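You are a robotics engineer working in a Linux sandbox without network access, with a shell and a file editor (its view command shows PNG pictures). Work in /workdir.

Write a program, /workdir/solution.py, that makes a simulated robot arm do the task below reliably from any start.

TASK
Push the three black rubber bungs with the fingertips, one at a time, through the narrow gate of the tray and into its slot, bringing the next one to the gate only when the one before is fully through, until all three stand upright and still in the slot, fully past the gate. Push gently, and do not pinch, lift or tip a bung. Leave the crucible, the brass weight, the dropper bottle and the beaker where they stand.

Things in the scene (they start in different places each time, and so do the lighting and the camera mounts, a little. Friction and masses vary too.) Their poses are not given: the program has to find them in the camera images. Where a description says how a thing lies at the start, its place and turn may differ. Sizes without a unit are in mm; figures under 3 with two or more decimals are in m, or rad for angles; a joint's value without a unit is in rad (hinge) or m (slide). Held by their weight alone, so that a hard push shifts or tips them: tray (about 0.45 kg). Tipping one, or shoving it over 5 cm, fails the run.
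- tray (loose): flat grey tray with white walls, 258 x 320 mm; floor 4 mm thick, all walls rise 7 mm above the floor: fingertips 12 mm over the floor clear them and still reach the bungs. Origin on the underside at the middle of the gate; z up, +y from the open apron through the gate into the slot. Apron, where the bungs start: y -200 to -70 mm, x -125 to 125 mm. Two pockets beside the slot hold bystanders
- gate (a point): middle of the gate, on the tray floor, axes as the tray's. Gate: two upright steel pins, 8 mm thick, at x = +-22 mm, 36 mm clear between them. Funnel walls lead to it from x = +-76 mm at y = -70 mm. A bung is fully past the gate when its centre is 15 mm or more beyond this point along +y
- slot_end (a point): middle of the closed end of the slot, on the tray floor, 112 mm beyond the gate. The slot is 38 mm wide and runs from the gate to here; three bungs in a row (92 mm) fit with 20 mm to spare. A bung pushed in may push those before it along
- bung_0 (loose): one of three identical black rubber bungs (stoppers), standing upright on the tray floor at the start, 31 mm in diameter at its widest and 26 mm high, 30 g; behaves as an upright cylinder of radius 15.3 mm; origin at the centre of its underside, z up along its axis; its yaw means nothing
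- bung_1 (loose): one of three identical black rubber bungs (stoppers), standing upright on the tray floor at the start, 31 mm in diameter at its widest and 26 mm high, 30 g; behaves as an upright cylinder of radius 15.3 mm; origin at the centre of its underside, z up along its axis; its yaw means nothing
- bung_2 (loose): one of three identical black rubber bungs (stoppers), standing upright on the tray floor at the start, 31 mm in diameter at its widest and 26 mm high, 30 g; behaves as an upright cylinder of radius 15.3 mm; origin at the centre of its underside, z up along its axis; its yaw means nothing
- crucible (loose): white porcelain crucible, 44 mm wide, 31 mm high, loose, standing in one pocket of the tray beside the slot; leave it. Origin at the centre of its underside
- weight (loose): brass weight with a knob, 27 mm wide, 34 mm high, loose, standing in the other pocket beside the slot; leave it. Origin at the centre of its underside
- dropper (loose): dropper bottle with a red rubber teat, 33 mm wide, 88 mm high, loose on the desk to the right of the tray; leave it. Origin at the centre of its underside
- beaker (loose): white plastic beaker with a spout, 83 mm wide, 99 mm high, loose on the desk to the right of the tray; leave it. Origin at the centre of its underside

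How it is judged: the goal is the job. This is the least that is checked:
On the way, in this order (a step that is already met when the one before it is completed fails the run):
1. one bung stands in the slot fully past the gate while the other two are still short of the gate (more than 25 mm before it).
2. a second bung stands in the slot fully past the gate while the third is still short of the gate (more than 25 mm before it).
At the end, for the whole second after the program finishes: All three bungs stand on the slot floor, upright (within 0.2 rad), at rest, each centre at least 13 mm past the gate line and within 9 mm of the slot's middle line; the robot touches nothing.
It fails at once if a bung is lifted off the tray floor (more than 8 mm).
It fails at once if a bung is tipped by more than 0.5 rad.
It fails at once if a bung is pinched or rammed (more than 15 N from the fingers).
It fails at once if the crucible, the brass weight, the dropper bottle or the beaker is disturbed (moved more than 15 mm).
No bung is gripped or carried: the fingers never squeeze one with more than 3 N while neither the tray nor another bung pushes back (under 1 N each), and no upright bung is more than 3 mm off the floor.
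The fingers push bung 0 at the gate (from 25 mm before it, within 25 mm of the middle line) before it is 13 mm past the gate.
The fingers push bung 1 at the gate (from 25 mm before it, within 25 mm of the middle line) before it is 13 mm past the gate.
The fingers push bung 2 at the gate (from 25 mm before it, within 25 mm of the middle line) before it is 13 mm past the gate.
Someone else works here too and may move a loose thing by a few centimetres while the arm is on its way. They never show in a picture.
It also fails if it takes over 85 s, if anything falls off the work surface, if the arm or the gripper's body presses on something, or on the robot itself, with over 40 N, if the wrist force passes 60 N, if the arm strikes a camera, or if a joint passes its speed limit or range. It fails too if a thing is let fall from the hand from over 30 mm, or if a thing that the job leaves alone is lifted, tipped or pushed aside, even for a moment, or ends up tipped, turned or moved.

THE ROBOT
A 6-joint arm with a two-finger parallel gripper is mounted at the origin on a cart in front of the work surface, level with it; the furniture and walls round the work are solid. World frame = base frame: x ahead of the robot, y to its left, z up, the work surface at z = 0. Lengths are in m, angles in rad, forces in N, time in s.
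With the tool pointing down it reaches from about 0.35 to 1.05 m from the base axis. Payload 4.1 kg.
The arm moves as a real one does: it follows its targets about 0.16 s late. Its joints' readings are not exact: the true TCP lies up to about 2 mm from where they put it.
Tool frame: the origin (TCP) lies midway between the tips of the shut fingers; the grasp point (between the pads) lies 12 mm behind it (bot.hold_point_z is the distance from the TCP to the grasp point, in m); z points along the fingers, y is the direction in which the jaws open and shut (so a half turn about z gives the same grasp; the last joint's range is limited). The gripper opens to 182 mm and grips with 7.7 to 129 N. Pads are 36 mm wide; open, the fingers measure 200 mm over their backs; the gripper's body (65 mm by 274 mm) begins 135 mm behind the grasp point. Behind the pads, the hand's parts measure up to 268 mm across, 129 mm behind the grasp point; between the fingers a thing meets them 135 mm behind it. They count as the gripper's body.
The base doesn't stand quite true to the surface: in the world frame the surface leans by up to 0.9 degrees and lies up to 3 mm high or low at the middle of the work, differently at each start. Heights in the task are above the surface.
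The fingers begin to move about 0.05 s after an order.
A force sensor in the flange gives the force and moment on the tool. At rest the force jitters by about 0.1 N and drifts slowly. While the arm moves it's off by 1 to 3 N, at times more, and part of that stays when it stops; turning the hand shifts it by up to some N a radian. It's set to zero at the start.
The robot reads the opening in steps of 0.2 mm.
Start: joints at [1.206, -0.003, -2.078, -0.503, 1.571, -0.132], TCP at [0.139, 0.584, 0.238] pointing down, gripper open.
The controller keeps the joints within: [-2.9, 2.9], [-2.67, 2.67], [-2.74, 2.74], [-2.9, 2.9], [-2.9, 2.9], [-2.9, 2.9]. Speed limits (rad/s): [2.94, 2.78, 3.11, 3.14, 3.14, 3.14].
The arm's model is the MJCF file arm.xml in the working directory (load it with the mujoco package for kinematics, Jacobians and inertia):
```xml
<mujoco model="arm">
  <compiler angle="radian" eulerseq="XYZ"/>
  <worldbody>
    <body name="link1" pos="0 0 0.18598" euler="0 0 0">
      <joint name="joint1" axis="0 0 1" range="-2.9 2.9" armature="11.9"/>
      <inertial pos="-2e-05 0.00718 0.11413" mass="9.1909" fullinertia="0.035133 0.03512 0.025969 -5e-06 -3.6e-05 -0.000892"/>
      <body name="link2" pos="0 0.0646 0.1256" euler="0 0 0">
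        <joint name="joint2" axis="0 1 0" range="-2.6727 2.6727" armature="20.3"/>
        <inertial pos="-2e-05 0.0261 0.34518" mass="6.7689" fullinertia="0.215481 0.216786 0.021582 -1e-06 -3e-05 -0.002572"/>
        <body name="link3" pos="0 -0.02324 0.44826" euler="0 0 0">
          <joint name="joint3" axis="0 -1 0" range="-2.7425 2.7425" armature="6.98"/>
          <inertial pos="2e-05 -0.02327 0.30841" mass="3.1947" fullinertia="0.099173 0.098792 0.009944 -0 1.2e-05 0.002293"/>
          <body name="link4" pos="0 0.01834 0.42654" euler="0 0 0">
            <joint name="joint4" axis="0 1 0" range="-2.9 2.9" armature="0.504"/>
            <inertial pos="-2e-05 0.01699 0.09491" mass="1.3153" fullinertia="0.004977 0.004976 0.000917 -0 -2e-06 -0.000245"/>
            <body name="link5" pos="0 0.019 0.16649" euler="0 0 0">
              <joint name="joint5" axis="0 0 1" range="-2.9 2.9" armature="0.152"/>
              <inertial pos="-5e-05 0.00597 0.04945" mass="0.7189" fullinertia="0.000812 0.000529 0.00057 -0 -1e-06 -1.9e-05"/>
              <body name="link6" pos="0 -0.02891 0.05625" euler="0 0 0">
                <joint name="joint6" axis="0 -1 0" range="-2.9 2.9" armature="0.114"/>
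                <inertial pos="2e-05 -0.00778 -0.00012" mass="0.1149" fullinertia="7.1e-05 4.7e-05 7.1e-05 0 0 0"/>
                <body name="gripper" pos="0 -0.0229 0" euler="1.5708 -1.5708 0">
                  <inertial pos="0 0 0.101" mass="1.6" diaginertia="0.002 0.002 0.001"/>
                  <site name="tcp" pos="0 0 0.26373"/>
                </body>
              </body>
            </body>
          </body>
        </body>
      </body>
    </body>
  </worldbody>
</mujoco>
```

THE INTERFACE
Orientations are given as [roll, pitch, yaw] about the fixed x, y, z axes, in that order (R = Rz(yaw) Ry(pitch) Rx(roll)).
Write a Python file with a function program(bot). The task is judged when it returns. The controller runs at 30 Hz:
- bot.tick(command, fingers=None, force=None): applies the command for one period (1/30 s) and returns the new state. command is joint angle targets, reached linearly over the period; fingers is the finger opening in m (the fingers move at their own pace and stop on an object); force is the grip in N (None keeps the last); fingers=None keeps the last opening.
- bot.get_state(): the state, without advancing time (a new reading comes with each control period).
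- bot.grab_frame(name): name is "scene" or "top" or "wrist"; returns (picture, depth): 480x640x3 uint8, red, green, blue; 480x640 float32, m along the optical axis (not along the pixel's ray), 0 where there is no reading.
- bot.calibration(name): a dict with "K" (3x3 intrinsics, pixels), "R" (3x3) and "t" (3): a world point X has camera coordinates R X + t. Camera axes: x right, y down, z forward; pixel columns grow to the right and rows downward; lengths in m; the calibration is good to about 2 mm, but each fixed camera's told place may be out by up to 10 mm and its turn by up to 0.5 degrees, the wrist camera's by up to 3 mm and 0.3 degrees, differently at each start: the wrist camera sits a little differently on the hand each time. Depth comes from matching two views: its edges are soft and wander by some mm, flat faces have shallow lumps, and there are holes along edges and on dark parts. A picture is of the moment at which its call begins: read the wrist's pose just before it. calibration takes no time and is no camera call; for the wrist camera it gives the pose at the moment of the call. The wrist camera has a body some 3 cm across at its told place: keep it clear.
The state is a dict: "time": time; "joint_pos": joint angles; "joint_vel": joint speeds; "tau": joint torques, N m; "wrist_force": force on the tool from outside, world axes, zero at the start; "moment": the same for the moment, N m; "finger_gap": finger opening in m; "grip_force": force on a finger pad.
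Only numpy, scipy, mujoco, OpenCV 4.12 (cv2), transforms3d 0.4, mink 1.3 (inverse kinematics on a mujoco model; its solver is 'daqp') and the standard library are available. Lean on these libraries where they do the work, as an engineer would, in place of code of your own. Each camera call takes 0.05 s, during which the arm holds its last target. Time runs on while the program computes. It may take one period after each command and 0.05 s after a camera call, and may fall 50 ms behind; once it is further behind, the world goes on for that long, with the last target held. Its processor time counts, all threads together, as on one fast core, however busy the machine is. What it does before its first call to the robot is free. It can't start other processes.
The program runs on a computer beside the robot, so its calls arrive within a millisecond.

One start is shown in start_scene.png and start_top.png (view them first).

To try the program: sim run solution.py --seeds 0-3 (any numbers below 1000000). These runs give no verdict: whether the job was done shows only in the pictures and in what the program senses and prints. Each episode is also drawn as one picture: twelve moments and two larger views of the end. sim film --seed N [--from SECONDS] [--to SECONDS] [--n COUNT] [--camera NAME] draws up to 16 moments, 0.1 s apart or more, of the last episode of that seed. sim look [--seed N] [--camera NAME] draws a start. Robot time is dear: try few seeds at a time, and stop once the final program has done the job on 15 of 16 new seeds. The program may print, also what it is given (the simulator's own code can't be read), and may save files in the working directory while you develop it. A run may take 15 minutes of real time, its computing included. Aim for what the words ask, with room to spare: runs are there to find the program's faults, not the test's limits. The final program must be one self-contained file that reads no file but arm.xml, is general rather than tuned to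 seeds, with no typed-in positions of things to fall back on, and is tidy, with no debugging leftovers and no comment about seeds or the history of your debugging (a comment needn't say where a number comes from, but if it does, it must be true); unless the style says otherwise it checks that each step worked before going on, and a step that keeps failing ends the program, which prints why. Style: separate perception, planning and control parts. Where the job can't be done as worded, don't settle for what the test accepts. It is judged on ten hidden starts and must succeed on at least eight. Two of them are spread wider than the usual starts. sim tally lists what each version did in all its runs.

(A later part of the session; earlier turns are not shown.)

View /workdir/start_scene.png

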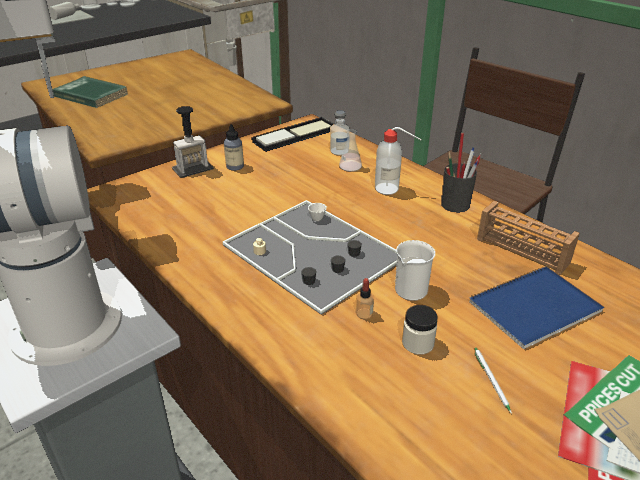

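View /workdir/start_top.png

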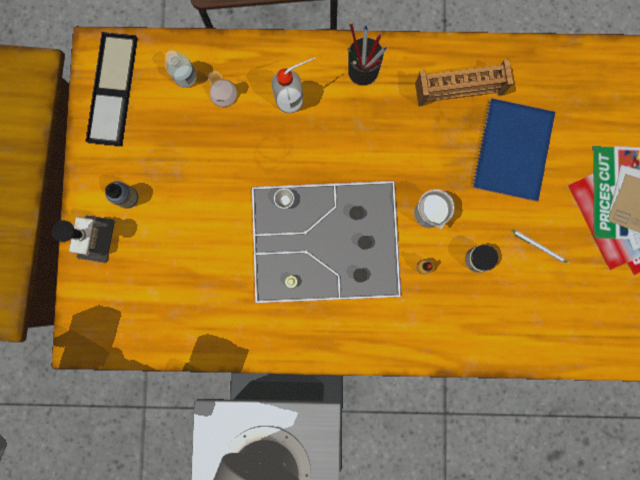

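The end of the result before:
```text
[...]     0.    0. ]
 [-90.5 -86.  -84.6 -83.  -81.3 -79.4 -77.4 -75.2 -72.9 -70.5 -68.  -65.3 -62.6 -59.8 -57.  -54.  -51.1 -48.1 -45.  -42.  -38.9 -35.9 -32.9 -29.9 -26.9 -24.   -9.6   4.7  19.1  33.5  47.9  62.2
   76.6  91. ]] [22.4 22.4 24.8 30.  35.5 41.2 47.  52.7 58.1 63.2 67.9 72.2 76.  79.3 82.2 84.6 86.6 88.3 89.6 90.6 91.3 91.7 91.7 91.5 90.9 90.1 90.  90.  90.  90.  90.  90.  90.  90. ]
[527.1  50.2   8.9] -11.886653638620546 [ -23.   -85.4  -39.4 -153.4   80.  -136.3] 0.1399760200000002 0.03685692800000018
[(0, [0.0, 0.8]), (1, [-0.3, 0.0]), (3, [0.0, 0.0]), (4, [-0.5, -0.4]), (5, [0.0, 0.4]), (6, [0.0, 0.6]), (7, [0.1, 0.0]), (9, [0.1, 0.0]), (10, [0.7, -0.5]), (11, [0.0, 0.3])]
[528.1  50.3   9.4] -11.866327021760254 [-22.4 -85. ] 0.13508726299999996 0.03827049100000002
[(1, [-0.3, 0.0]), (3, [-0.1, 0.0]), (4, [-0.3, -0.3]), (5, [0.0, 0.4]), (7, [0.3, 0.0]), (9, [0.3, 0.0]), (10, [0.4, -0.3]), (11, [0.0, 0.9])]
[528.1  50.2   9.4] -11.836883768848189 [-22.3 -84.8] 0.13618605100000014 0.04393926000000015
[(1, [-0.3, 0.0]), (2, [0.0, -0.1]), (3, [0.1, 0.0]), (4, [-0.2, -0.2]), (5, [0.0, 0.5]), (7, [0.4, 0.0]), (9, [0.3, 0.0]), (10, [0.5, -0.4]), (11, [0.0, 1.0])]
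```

```bash
cd /workdir; cat > tail.py <<'E'

# ---- development logging
import pickle, os, time as _t
_prog=program
def program(bot):
    np.set_printoptions(precision=1,suppress=True,linewidth=220)
    T=lambda:bot.get_state()['time']
    L=dict(w=[],f=[],s=[]); seg=[]
    ow,oc,osv,ost,of=Job.watch,Job.carry_out,Job.survey,Arm.step,Job.follow
    last={}
    oi=View.__init__
    def vi(s,b,c): oi(s,b,c); last['v']=s; last[c]=s
    View.__init__=vi
    def watch(s,p,sc):
        tool=s.arm.tool(); t=T(); b=None
        try: b=ow(s,p,sc); return b
        finally:
            v=last['v']
            r=np.full(7,np.nan) if b is None else np.r_[b,(tool.to_local(s.tray.to_world(b))-[NOTCH,s.notch_y,0])[:2],s.tray.to_local(tool.p)[2],s.tray.p[:2]]
            L['w'].append(dict(t=t,r=r,im=v.colour,de=v.depth,K=v.K,R=v.R,tt=v.t,tray=(s.tray.R,s.tray.p),tool=(tool.R,tool.p))); seg.append(r)
    def survey(s):
        sc=osv(s); print(f'{T():.1f} survey',s.tray.p*1e3,f'{np.degrees(s.tray.yaw):.1f}',sc.bungs.ravel()*1e3,f'notch {s.notch_y*1e3:.1f}')
        L['s'].append(dict(tray=(sc.tray.R,sc.tray.p),bungs=sc.bungs,clutter=sc.clutter,im=last['wrist'].colour,top=last['top'].colour)); return sc
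    def carry(s,p,sc):
        seg.clear(); n=len(L['f']); print(f'{T():.1f} push',p.bung,p.side,np.degrees(p.headings[::6]))
        try: oc(s,p,sc)
        finally:
            a=np.array(seg).reshape(-1,7)*1e3; g=a[(a[:,1]>-14)&(a[:,1]<14)]
            print('   start',a[:2,2:4].ravel(),'ahead',np.nanpercentile(a[8:,2],[0,50,100]) if len(a)>9 else '','aside',np.nanpercentile(a[8:,3],[0,50,100]) if len(a)>9 else '','gate x',g[:,0],'nan',np.isnan(a[:,0]).sum(),'tray mv',(a[-1,5:]-a[1,5:]) if len(a)>1 else '', 'F %.1f'%max([f[1] for f in L['f'][n:] if f[2]]+[0]))
    def step(s,p,h,max_force=None):
        ost(s,p,h,max_force); st=bot.get_state(); L['f'].append((st['time'],np.linalg.norm(st['wrist_force']-s.usual_force),max_force,*st['wrist_force'],*st['joint_pos']))
    Job.watch,Job.carry_out,Job.survey,Arm.step=watch,carry,survey,step
    try: _prog(bot)
    finally:
        q=np.array([f[6:] for f in L['f']]); print('qmax',np.abs(q).max(0).round(2).tolist())
        k=int(abs(L['s'][0]['tray'][1][0])*1e3) if L['s'] else 0
        L['w']=L['w'][::SAVE]
        print('log',k); pickle.dump(L,open(f'd/log{k}.pkl','wb'))
SAVE=2
E
cat > go.sh <<'E'
cat solution.py tail.py > dev.py; sim run dev.py --seeds $1
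E
time sh go.sh 0-1
```

```text
seed 0: stopped at 45.26 s: the program stopped with an error, or used up its computing time (45.26 s, 1.62 s of it while the program computed)
  peaks (forces smoothed over 0.04 s; joint_speed as a share of its limit): {'wrist_N': 2.85, 'joint_speed': 0.59}
  printed:
    Traceback (most recent call last):
      File "/workdir/dev.py", line 697, in program
        print('log',k); pickle.dump(L,open(f'd/log{k}.pkl','wb'))
                        ~~~~~~~~~~~^^^^^^^^^^^^^^^^^^^^^^^^^^^^^^
    OSError: [Errno 27] File too large
    5.0 survey [526.   50.9   8.4] -12.0 [ -39.1 -154.7  -22.2  -86.    80.2 -136.8] notch 0.5
    5.2 push 1 1 [22.4 47.1 76.3 89.8 90.9 90. ]
       start [13.7 -1.2 12.4 -0.7] ahead [-3.2 -3.  -2.8] aside [-0.7 -0.3 -0.1] gate x [-0.3 -0.3 -0.2 -0.2] nan 0 tray mv [ 3.1 -1.2] F 3.9
    19.7 survey [526.2  51.    8.4] -12.0 [  -0.1   88.1  -39.6 -154.7   80.1 -136.9] notch 0.5
    19.9 push 1 1 [70.  70.4 72.5 79.5 89.2 90. ]
       start [13.   1.1 13.  -0.2] ahead [-3.4 -3.2 -2.8] aside [-0.6 -0.4  0. ] gate x [-0.6 -0.4 -0.1] nan 0 tray mv [ 2.4 -0.5] F 2.3
    33.3 survey [526.2  50.9   8.4] -12.1 [  -0.3   55.1   -0.1   88.1   80.4 -136.5] notch 0.5
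    33.5 push 2 1 [130.1 130.2 127.9 115.8  92.6  90. ]
       start [13.2 -0.3 11.3  0.4] ahead [-3.1 -2.8 -2.6] aside [-0.4 -0.2  0. ] gate x [-2.3  0.7  0.  -0.2] nan 0 tray mv [ 0.7 -0.1] F 2.9
    45.3 survey [527.2  50.8   9. ] -11.8 [-0.1 55.3  0.1 88.1 -0.3 22.1] notch 0.5
    Done: all three bungs stand in the slot.
    qmax [1.21, 0.44, 2.64, 1.3, 1.57, 2.41]
    log 526
seed 1: stopped at 41.98 s: the program stopped with an error, or used up its computing time (41.98 s, 2.06 s of it while the program computed)
  peaks (forces smoothed over 0.04 s; joint_speed as a share of its limit): {'wrist_N': 2.89, 'joint_speed': 0.52}
  printed:
    Traceback (most recent call last):
      File "/workdir/dev.py", line 697, in program
        print('log',k); pickle.dump(L,open(f'd/log{k}.pkl','wb'))
                        ~~~~~~~~~~~^^^^^^^^^^^^^^^^^^^^^^^^^^^^^^
    OSError: [Errno 27] File too large
    5.2 survey [542.9  23.4   6.2] 11.4 [  -2.   -48.5    4.5 -153.4  -54.2 -118.2] notch -2.2
    5.8 push 0 1 [89.1 84.7 83.5 84.9 89.  90. ]
       start [13.4  0.3 13.3  0.6] ahead [-2.7 -2.4 -2. ] aside [-0.2 -0.2  0.1] gate x [ 0.   0.  -0.1 -0.2] nan 0 tray mv [1.5 1. ] F 1.6
    17.8 survey [542.9  23.5   6.2] 11.6 [  -0.1   87.6    4.3 -153.6  -54.7 -118.3] notch -2.2
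    18.0 push 2 1 [50.2 53.1 61.  77.  89.9 90. ]
       start [12.6 -1.5 12.9 -0.4] ahead [-2.6 -2.3 -1.7] aside [-0.4 -0.2  0.2] gate x [-0.1 -0.5  0.  -0.2] nan 0 tray mv [ 2.1 -1.8] F 2.4
    31.2 survey [542.6  23.4   6.2] 11.6 [  -0.3   87.6   -1.1   53.8    4.6 -153.6] notch -2.2
    31.3 push 2 1 [90.4 91.9 92.4 92.3 90.8 90. ]
       start [13.  -1.8 12.3 -0.2] ahead [-2.6 -2.4 -2. ] aside [-0.4 -0.2  0.1] gate x [ 0.4  0.1 -0.1 -0.2] nan 0 tray mv [1.9 0.1] F 2.2
    42.0 survey [544.2  23.1   6.8] 11.6 [-0.2 87.8 -0.3 21.7 -0.5 54.6] notch -2.2
    Done: all three bungs stand in the slot.
    qmax [1.21, 0.45, 2.48, 1.23, 1.57, 2.18]
    log 542
seed 0 drawn, picture: /workdir/pics/film_3_0.png
seed 1 drawn, picture: /workdir/pics/film_3_1.png
2 run

real	1m37.819s
user	0m0.045s
sys	0m0.015s
```

View /workdir/pics/film_3_0.png

```bash
cd /workdir; ls -la d; rm d/log*; sim film --seed 0 --from 36 --to 43 --n 12 --camera wrist
```

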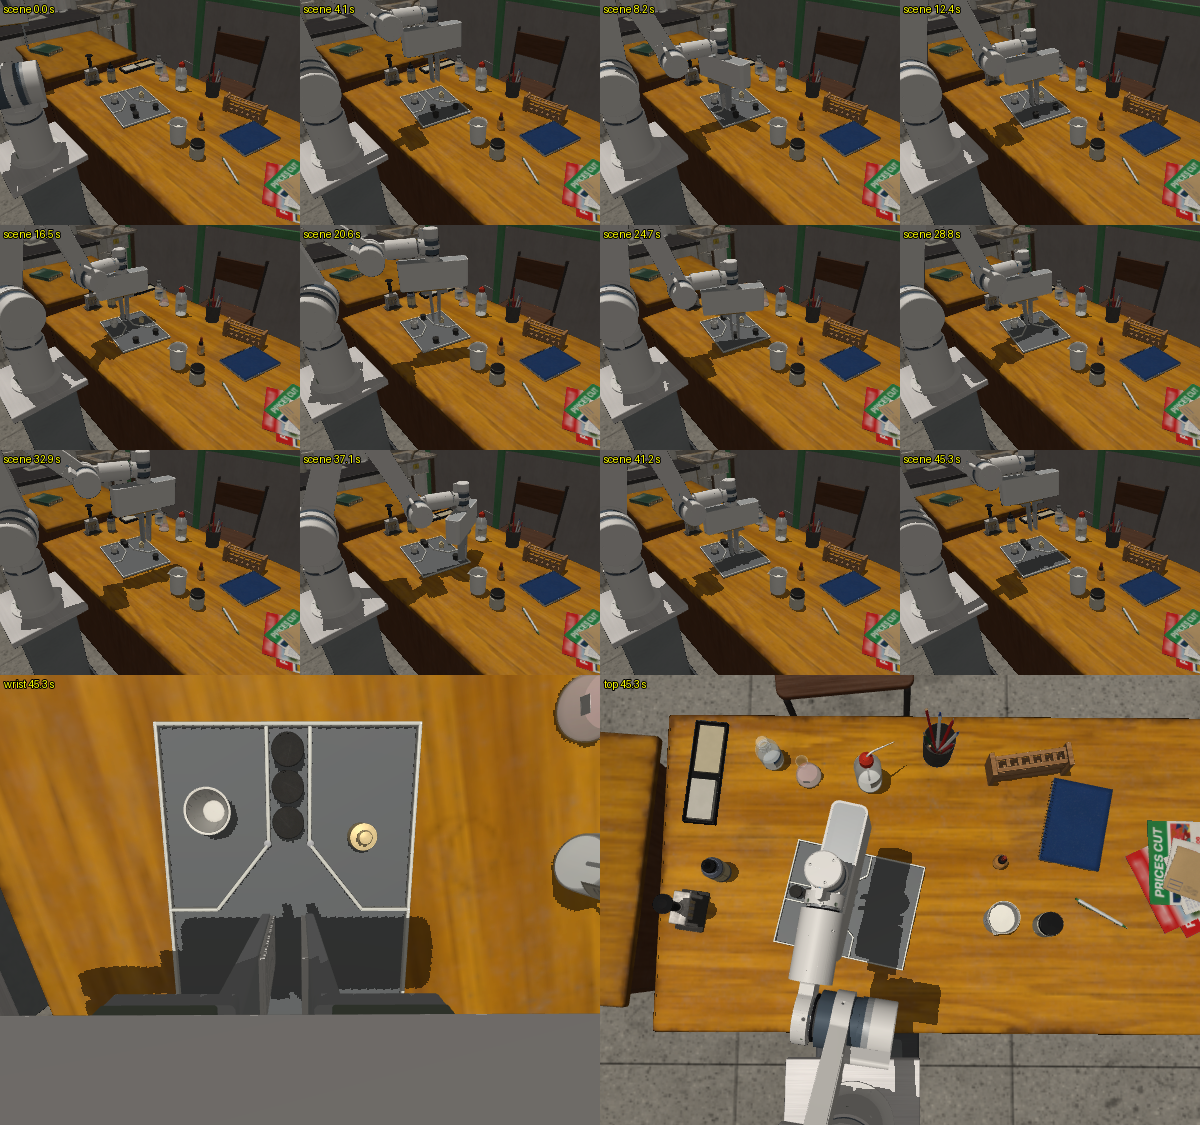

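```text
total 154192
drwxr-xr-x 2 agent agent     4096 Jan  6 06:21 .
drwxr-xr-x 4 agent agent     4096 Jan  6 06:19 ..
-rw-r--r-- 1 agent agent 67108864 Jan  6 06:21 log526.pkl
-rw-r--r-- 1 agent agent 67108864 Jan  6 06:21 log542.pkl
-rw-r--r-- 1 agent agent 23664962 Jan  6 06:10 probe.pkl
picture: /workdir/pics/part_0_0.png
```

View /workdir/pics/part_0_0.png

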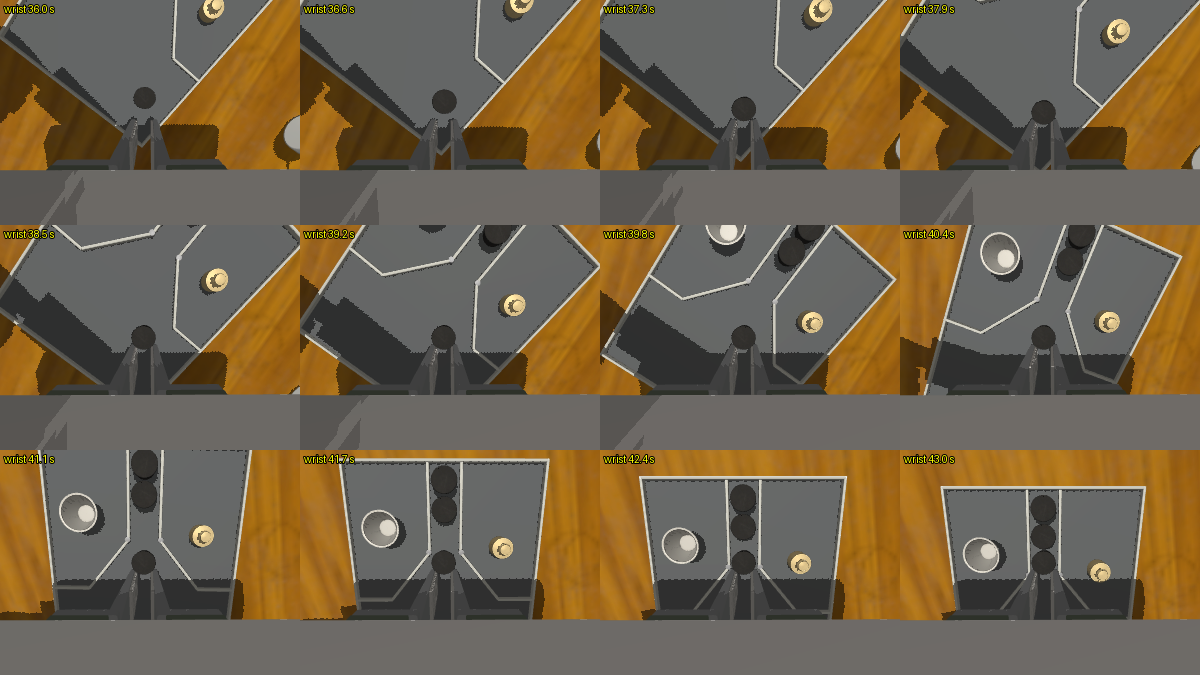

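```bash
cd /workdir; python3 - <<'E'
exec(open('probe.py').read().split('def program')[0])
np.set_printoptions(precision=2,suppress=True)
R=np.array([[0,1,0],[1,0,0],[0,0,-1.]])
for z in (.015,.05,.10,.155,.24):
    q=np.array([-.3,.02,-2.15,-.6,1.57,-1.87]);out=[]
    for r in (.55,.5,.46,.43,.4,.38,.36,.35,.34,.32):
        q=ik(np.array([r,0,z]),R,q);out.append(q[2])
    print(z,np.array(out),q)
E
```

```text
0.015 [-2.39 -2.51 -2.61 -2.68 -2.75 -2.8  -2.85 -2.87 -2.9  -2.94] [-0.25  0.13 -2.94 -1.5   1.57 -1.82]
0.05 [-2.38 -2.5  -2.6  -2.67 -2.74 -2.78 -2.83 -2.85 -2.87 -2.91] [-0.25 -0.23 -2.91 -1.11  1.57 -1.82]
0.1 [-2.35 -2.47 -2.56 -2.62 -2.69 -2.73 -2.76 -2.78 -2.8  -2.83] [-0.25 -0.56 -2.83 -0.7   1.57 -1.82]
0.155 [-2.3  -2.41 -2.49 -2.55 -2.61 -2.64 -2.67 -2.69 -2.7  -2.73] [-0.25 -0.74 -2.73 -0.41  1.57 -1.82]
0.24 [-2.18 -2.28 -2.36 -2.41 -2.45 -2.48 -2.5  -2.51 -2.52 -2.54] [-0.25 -0.85 -2.54 -0.12  1.57 -1.82]
```

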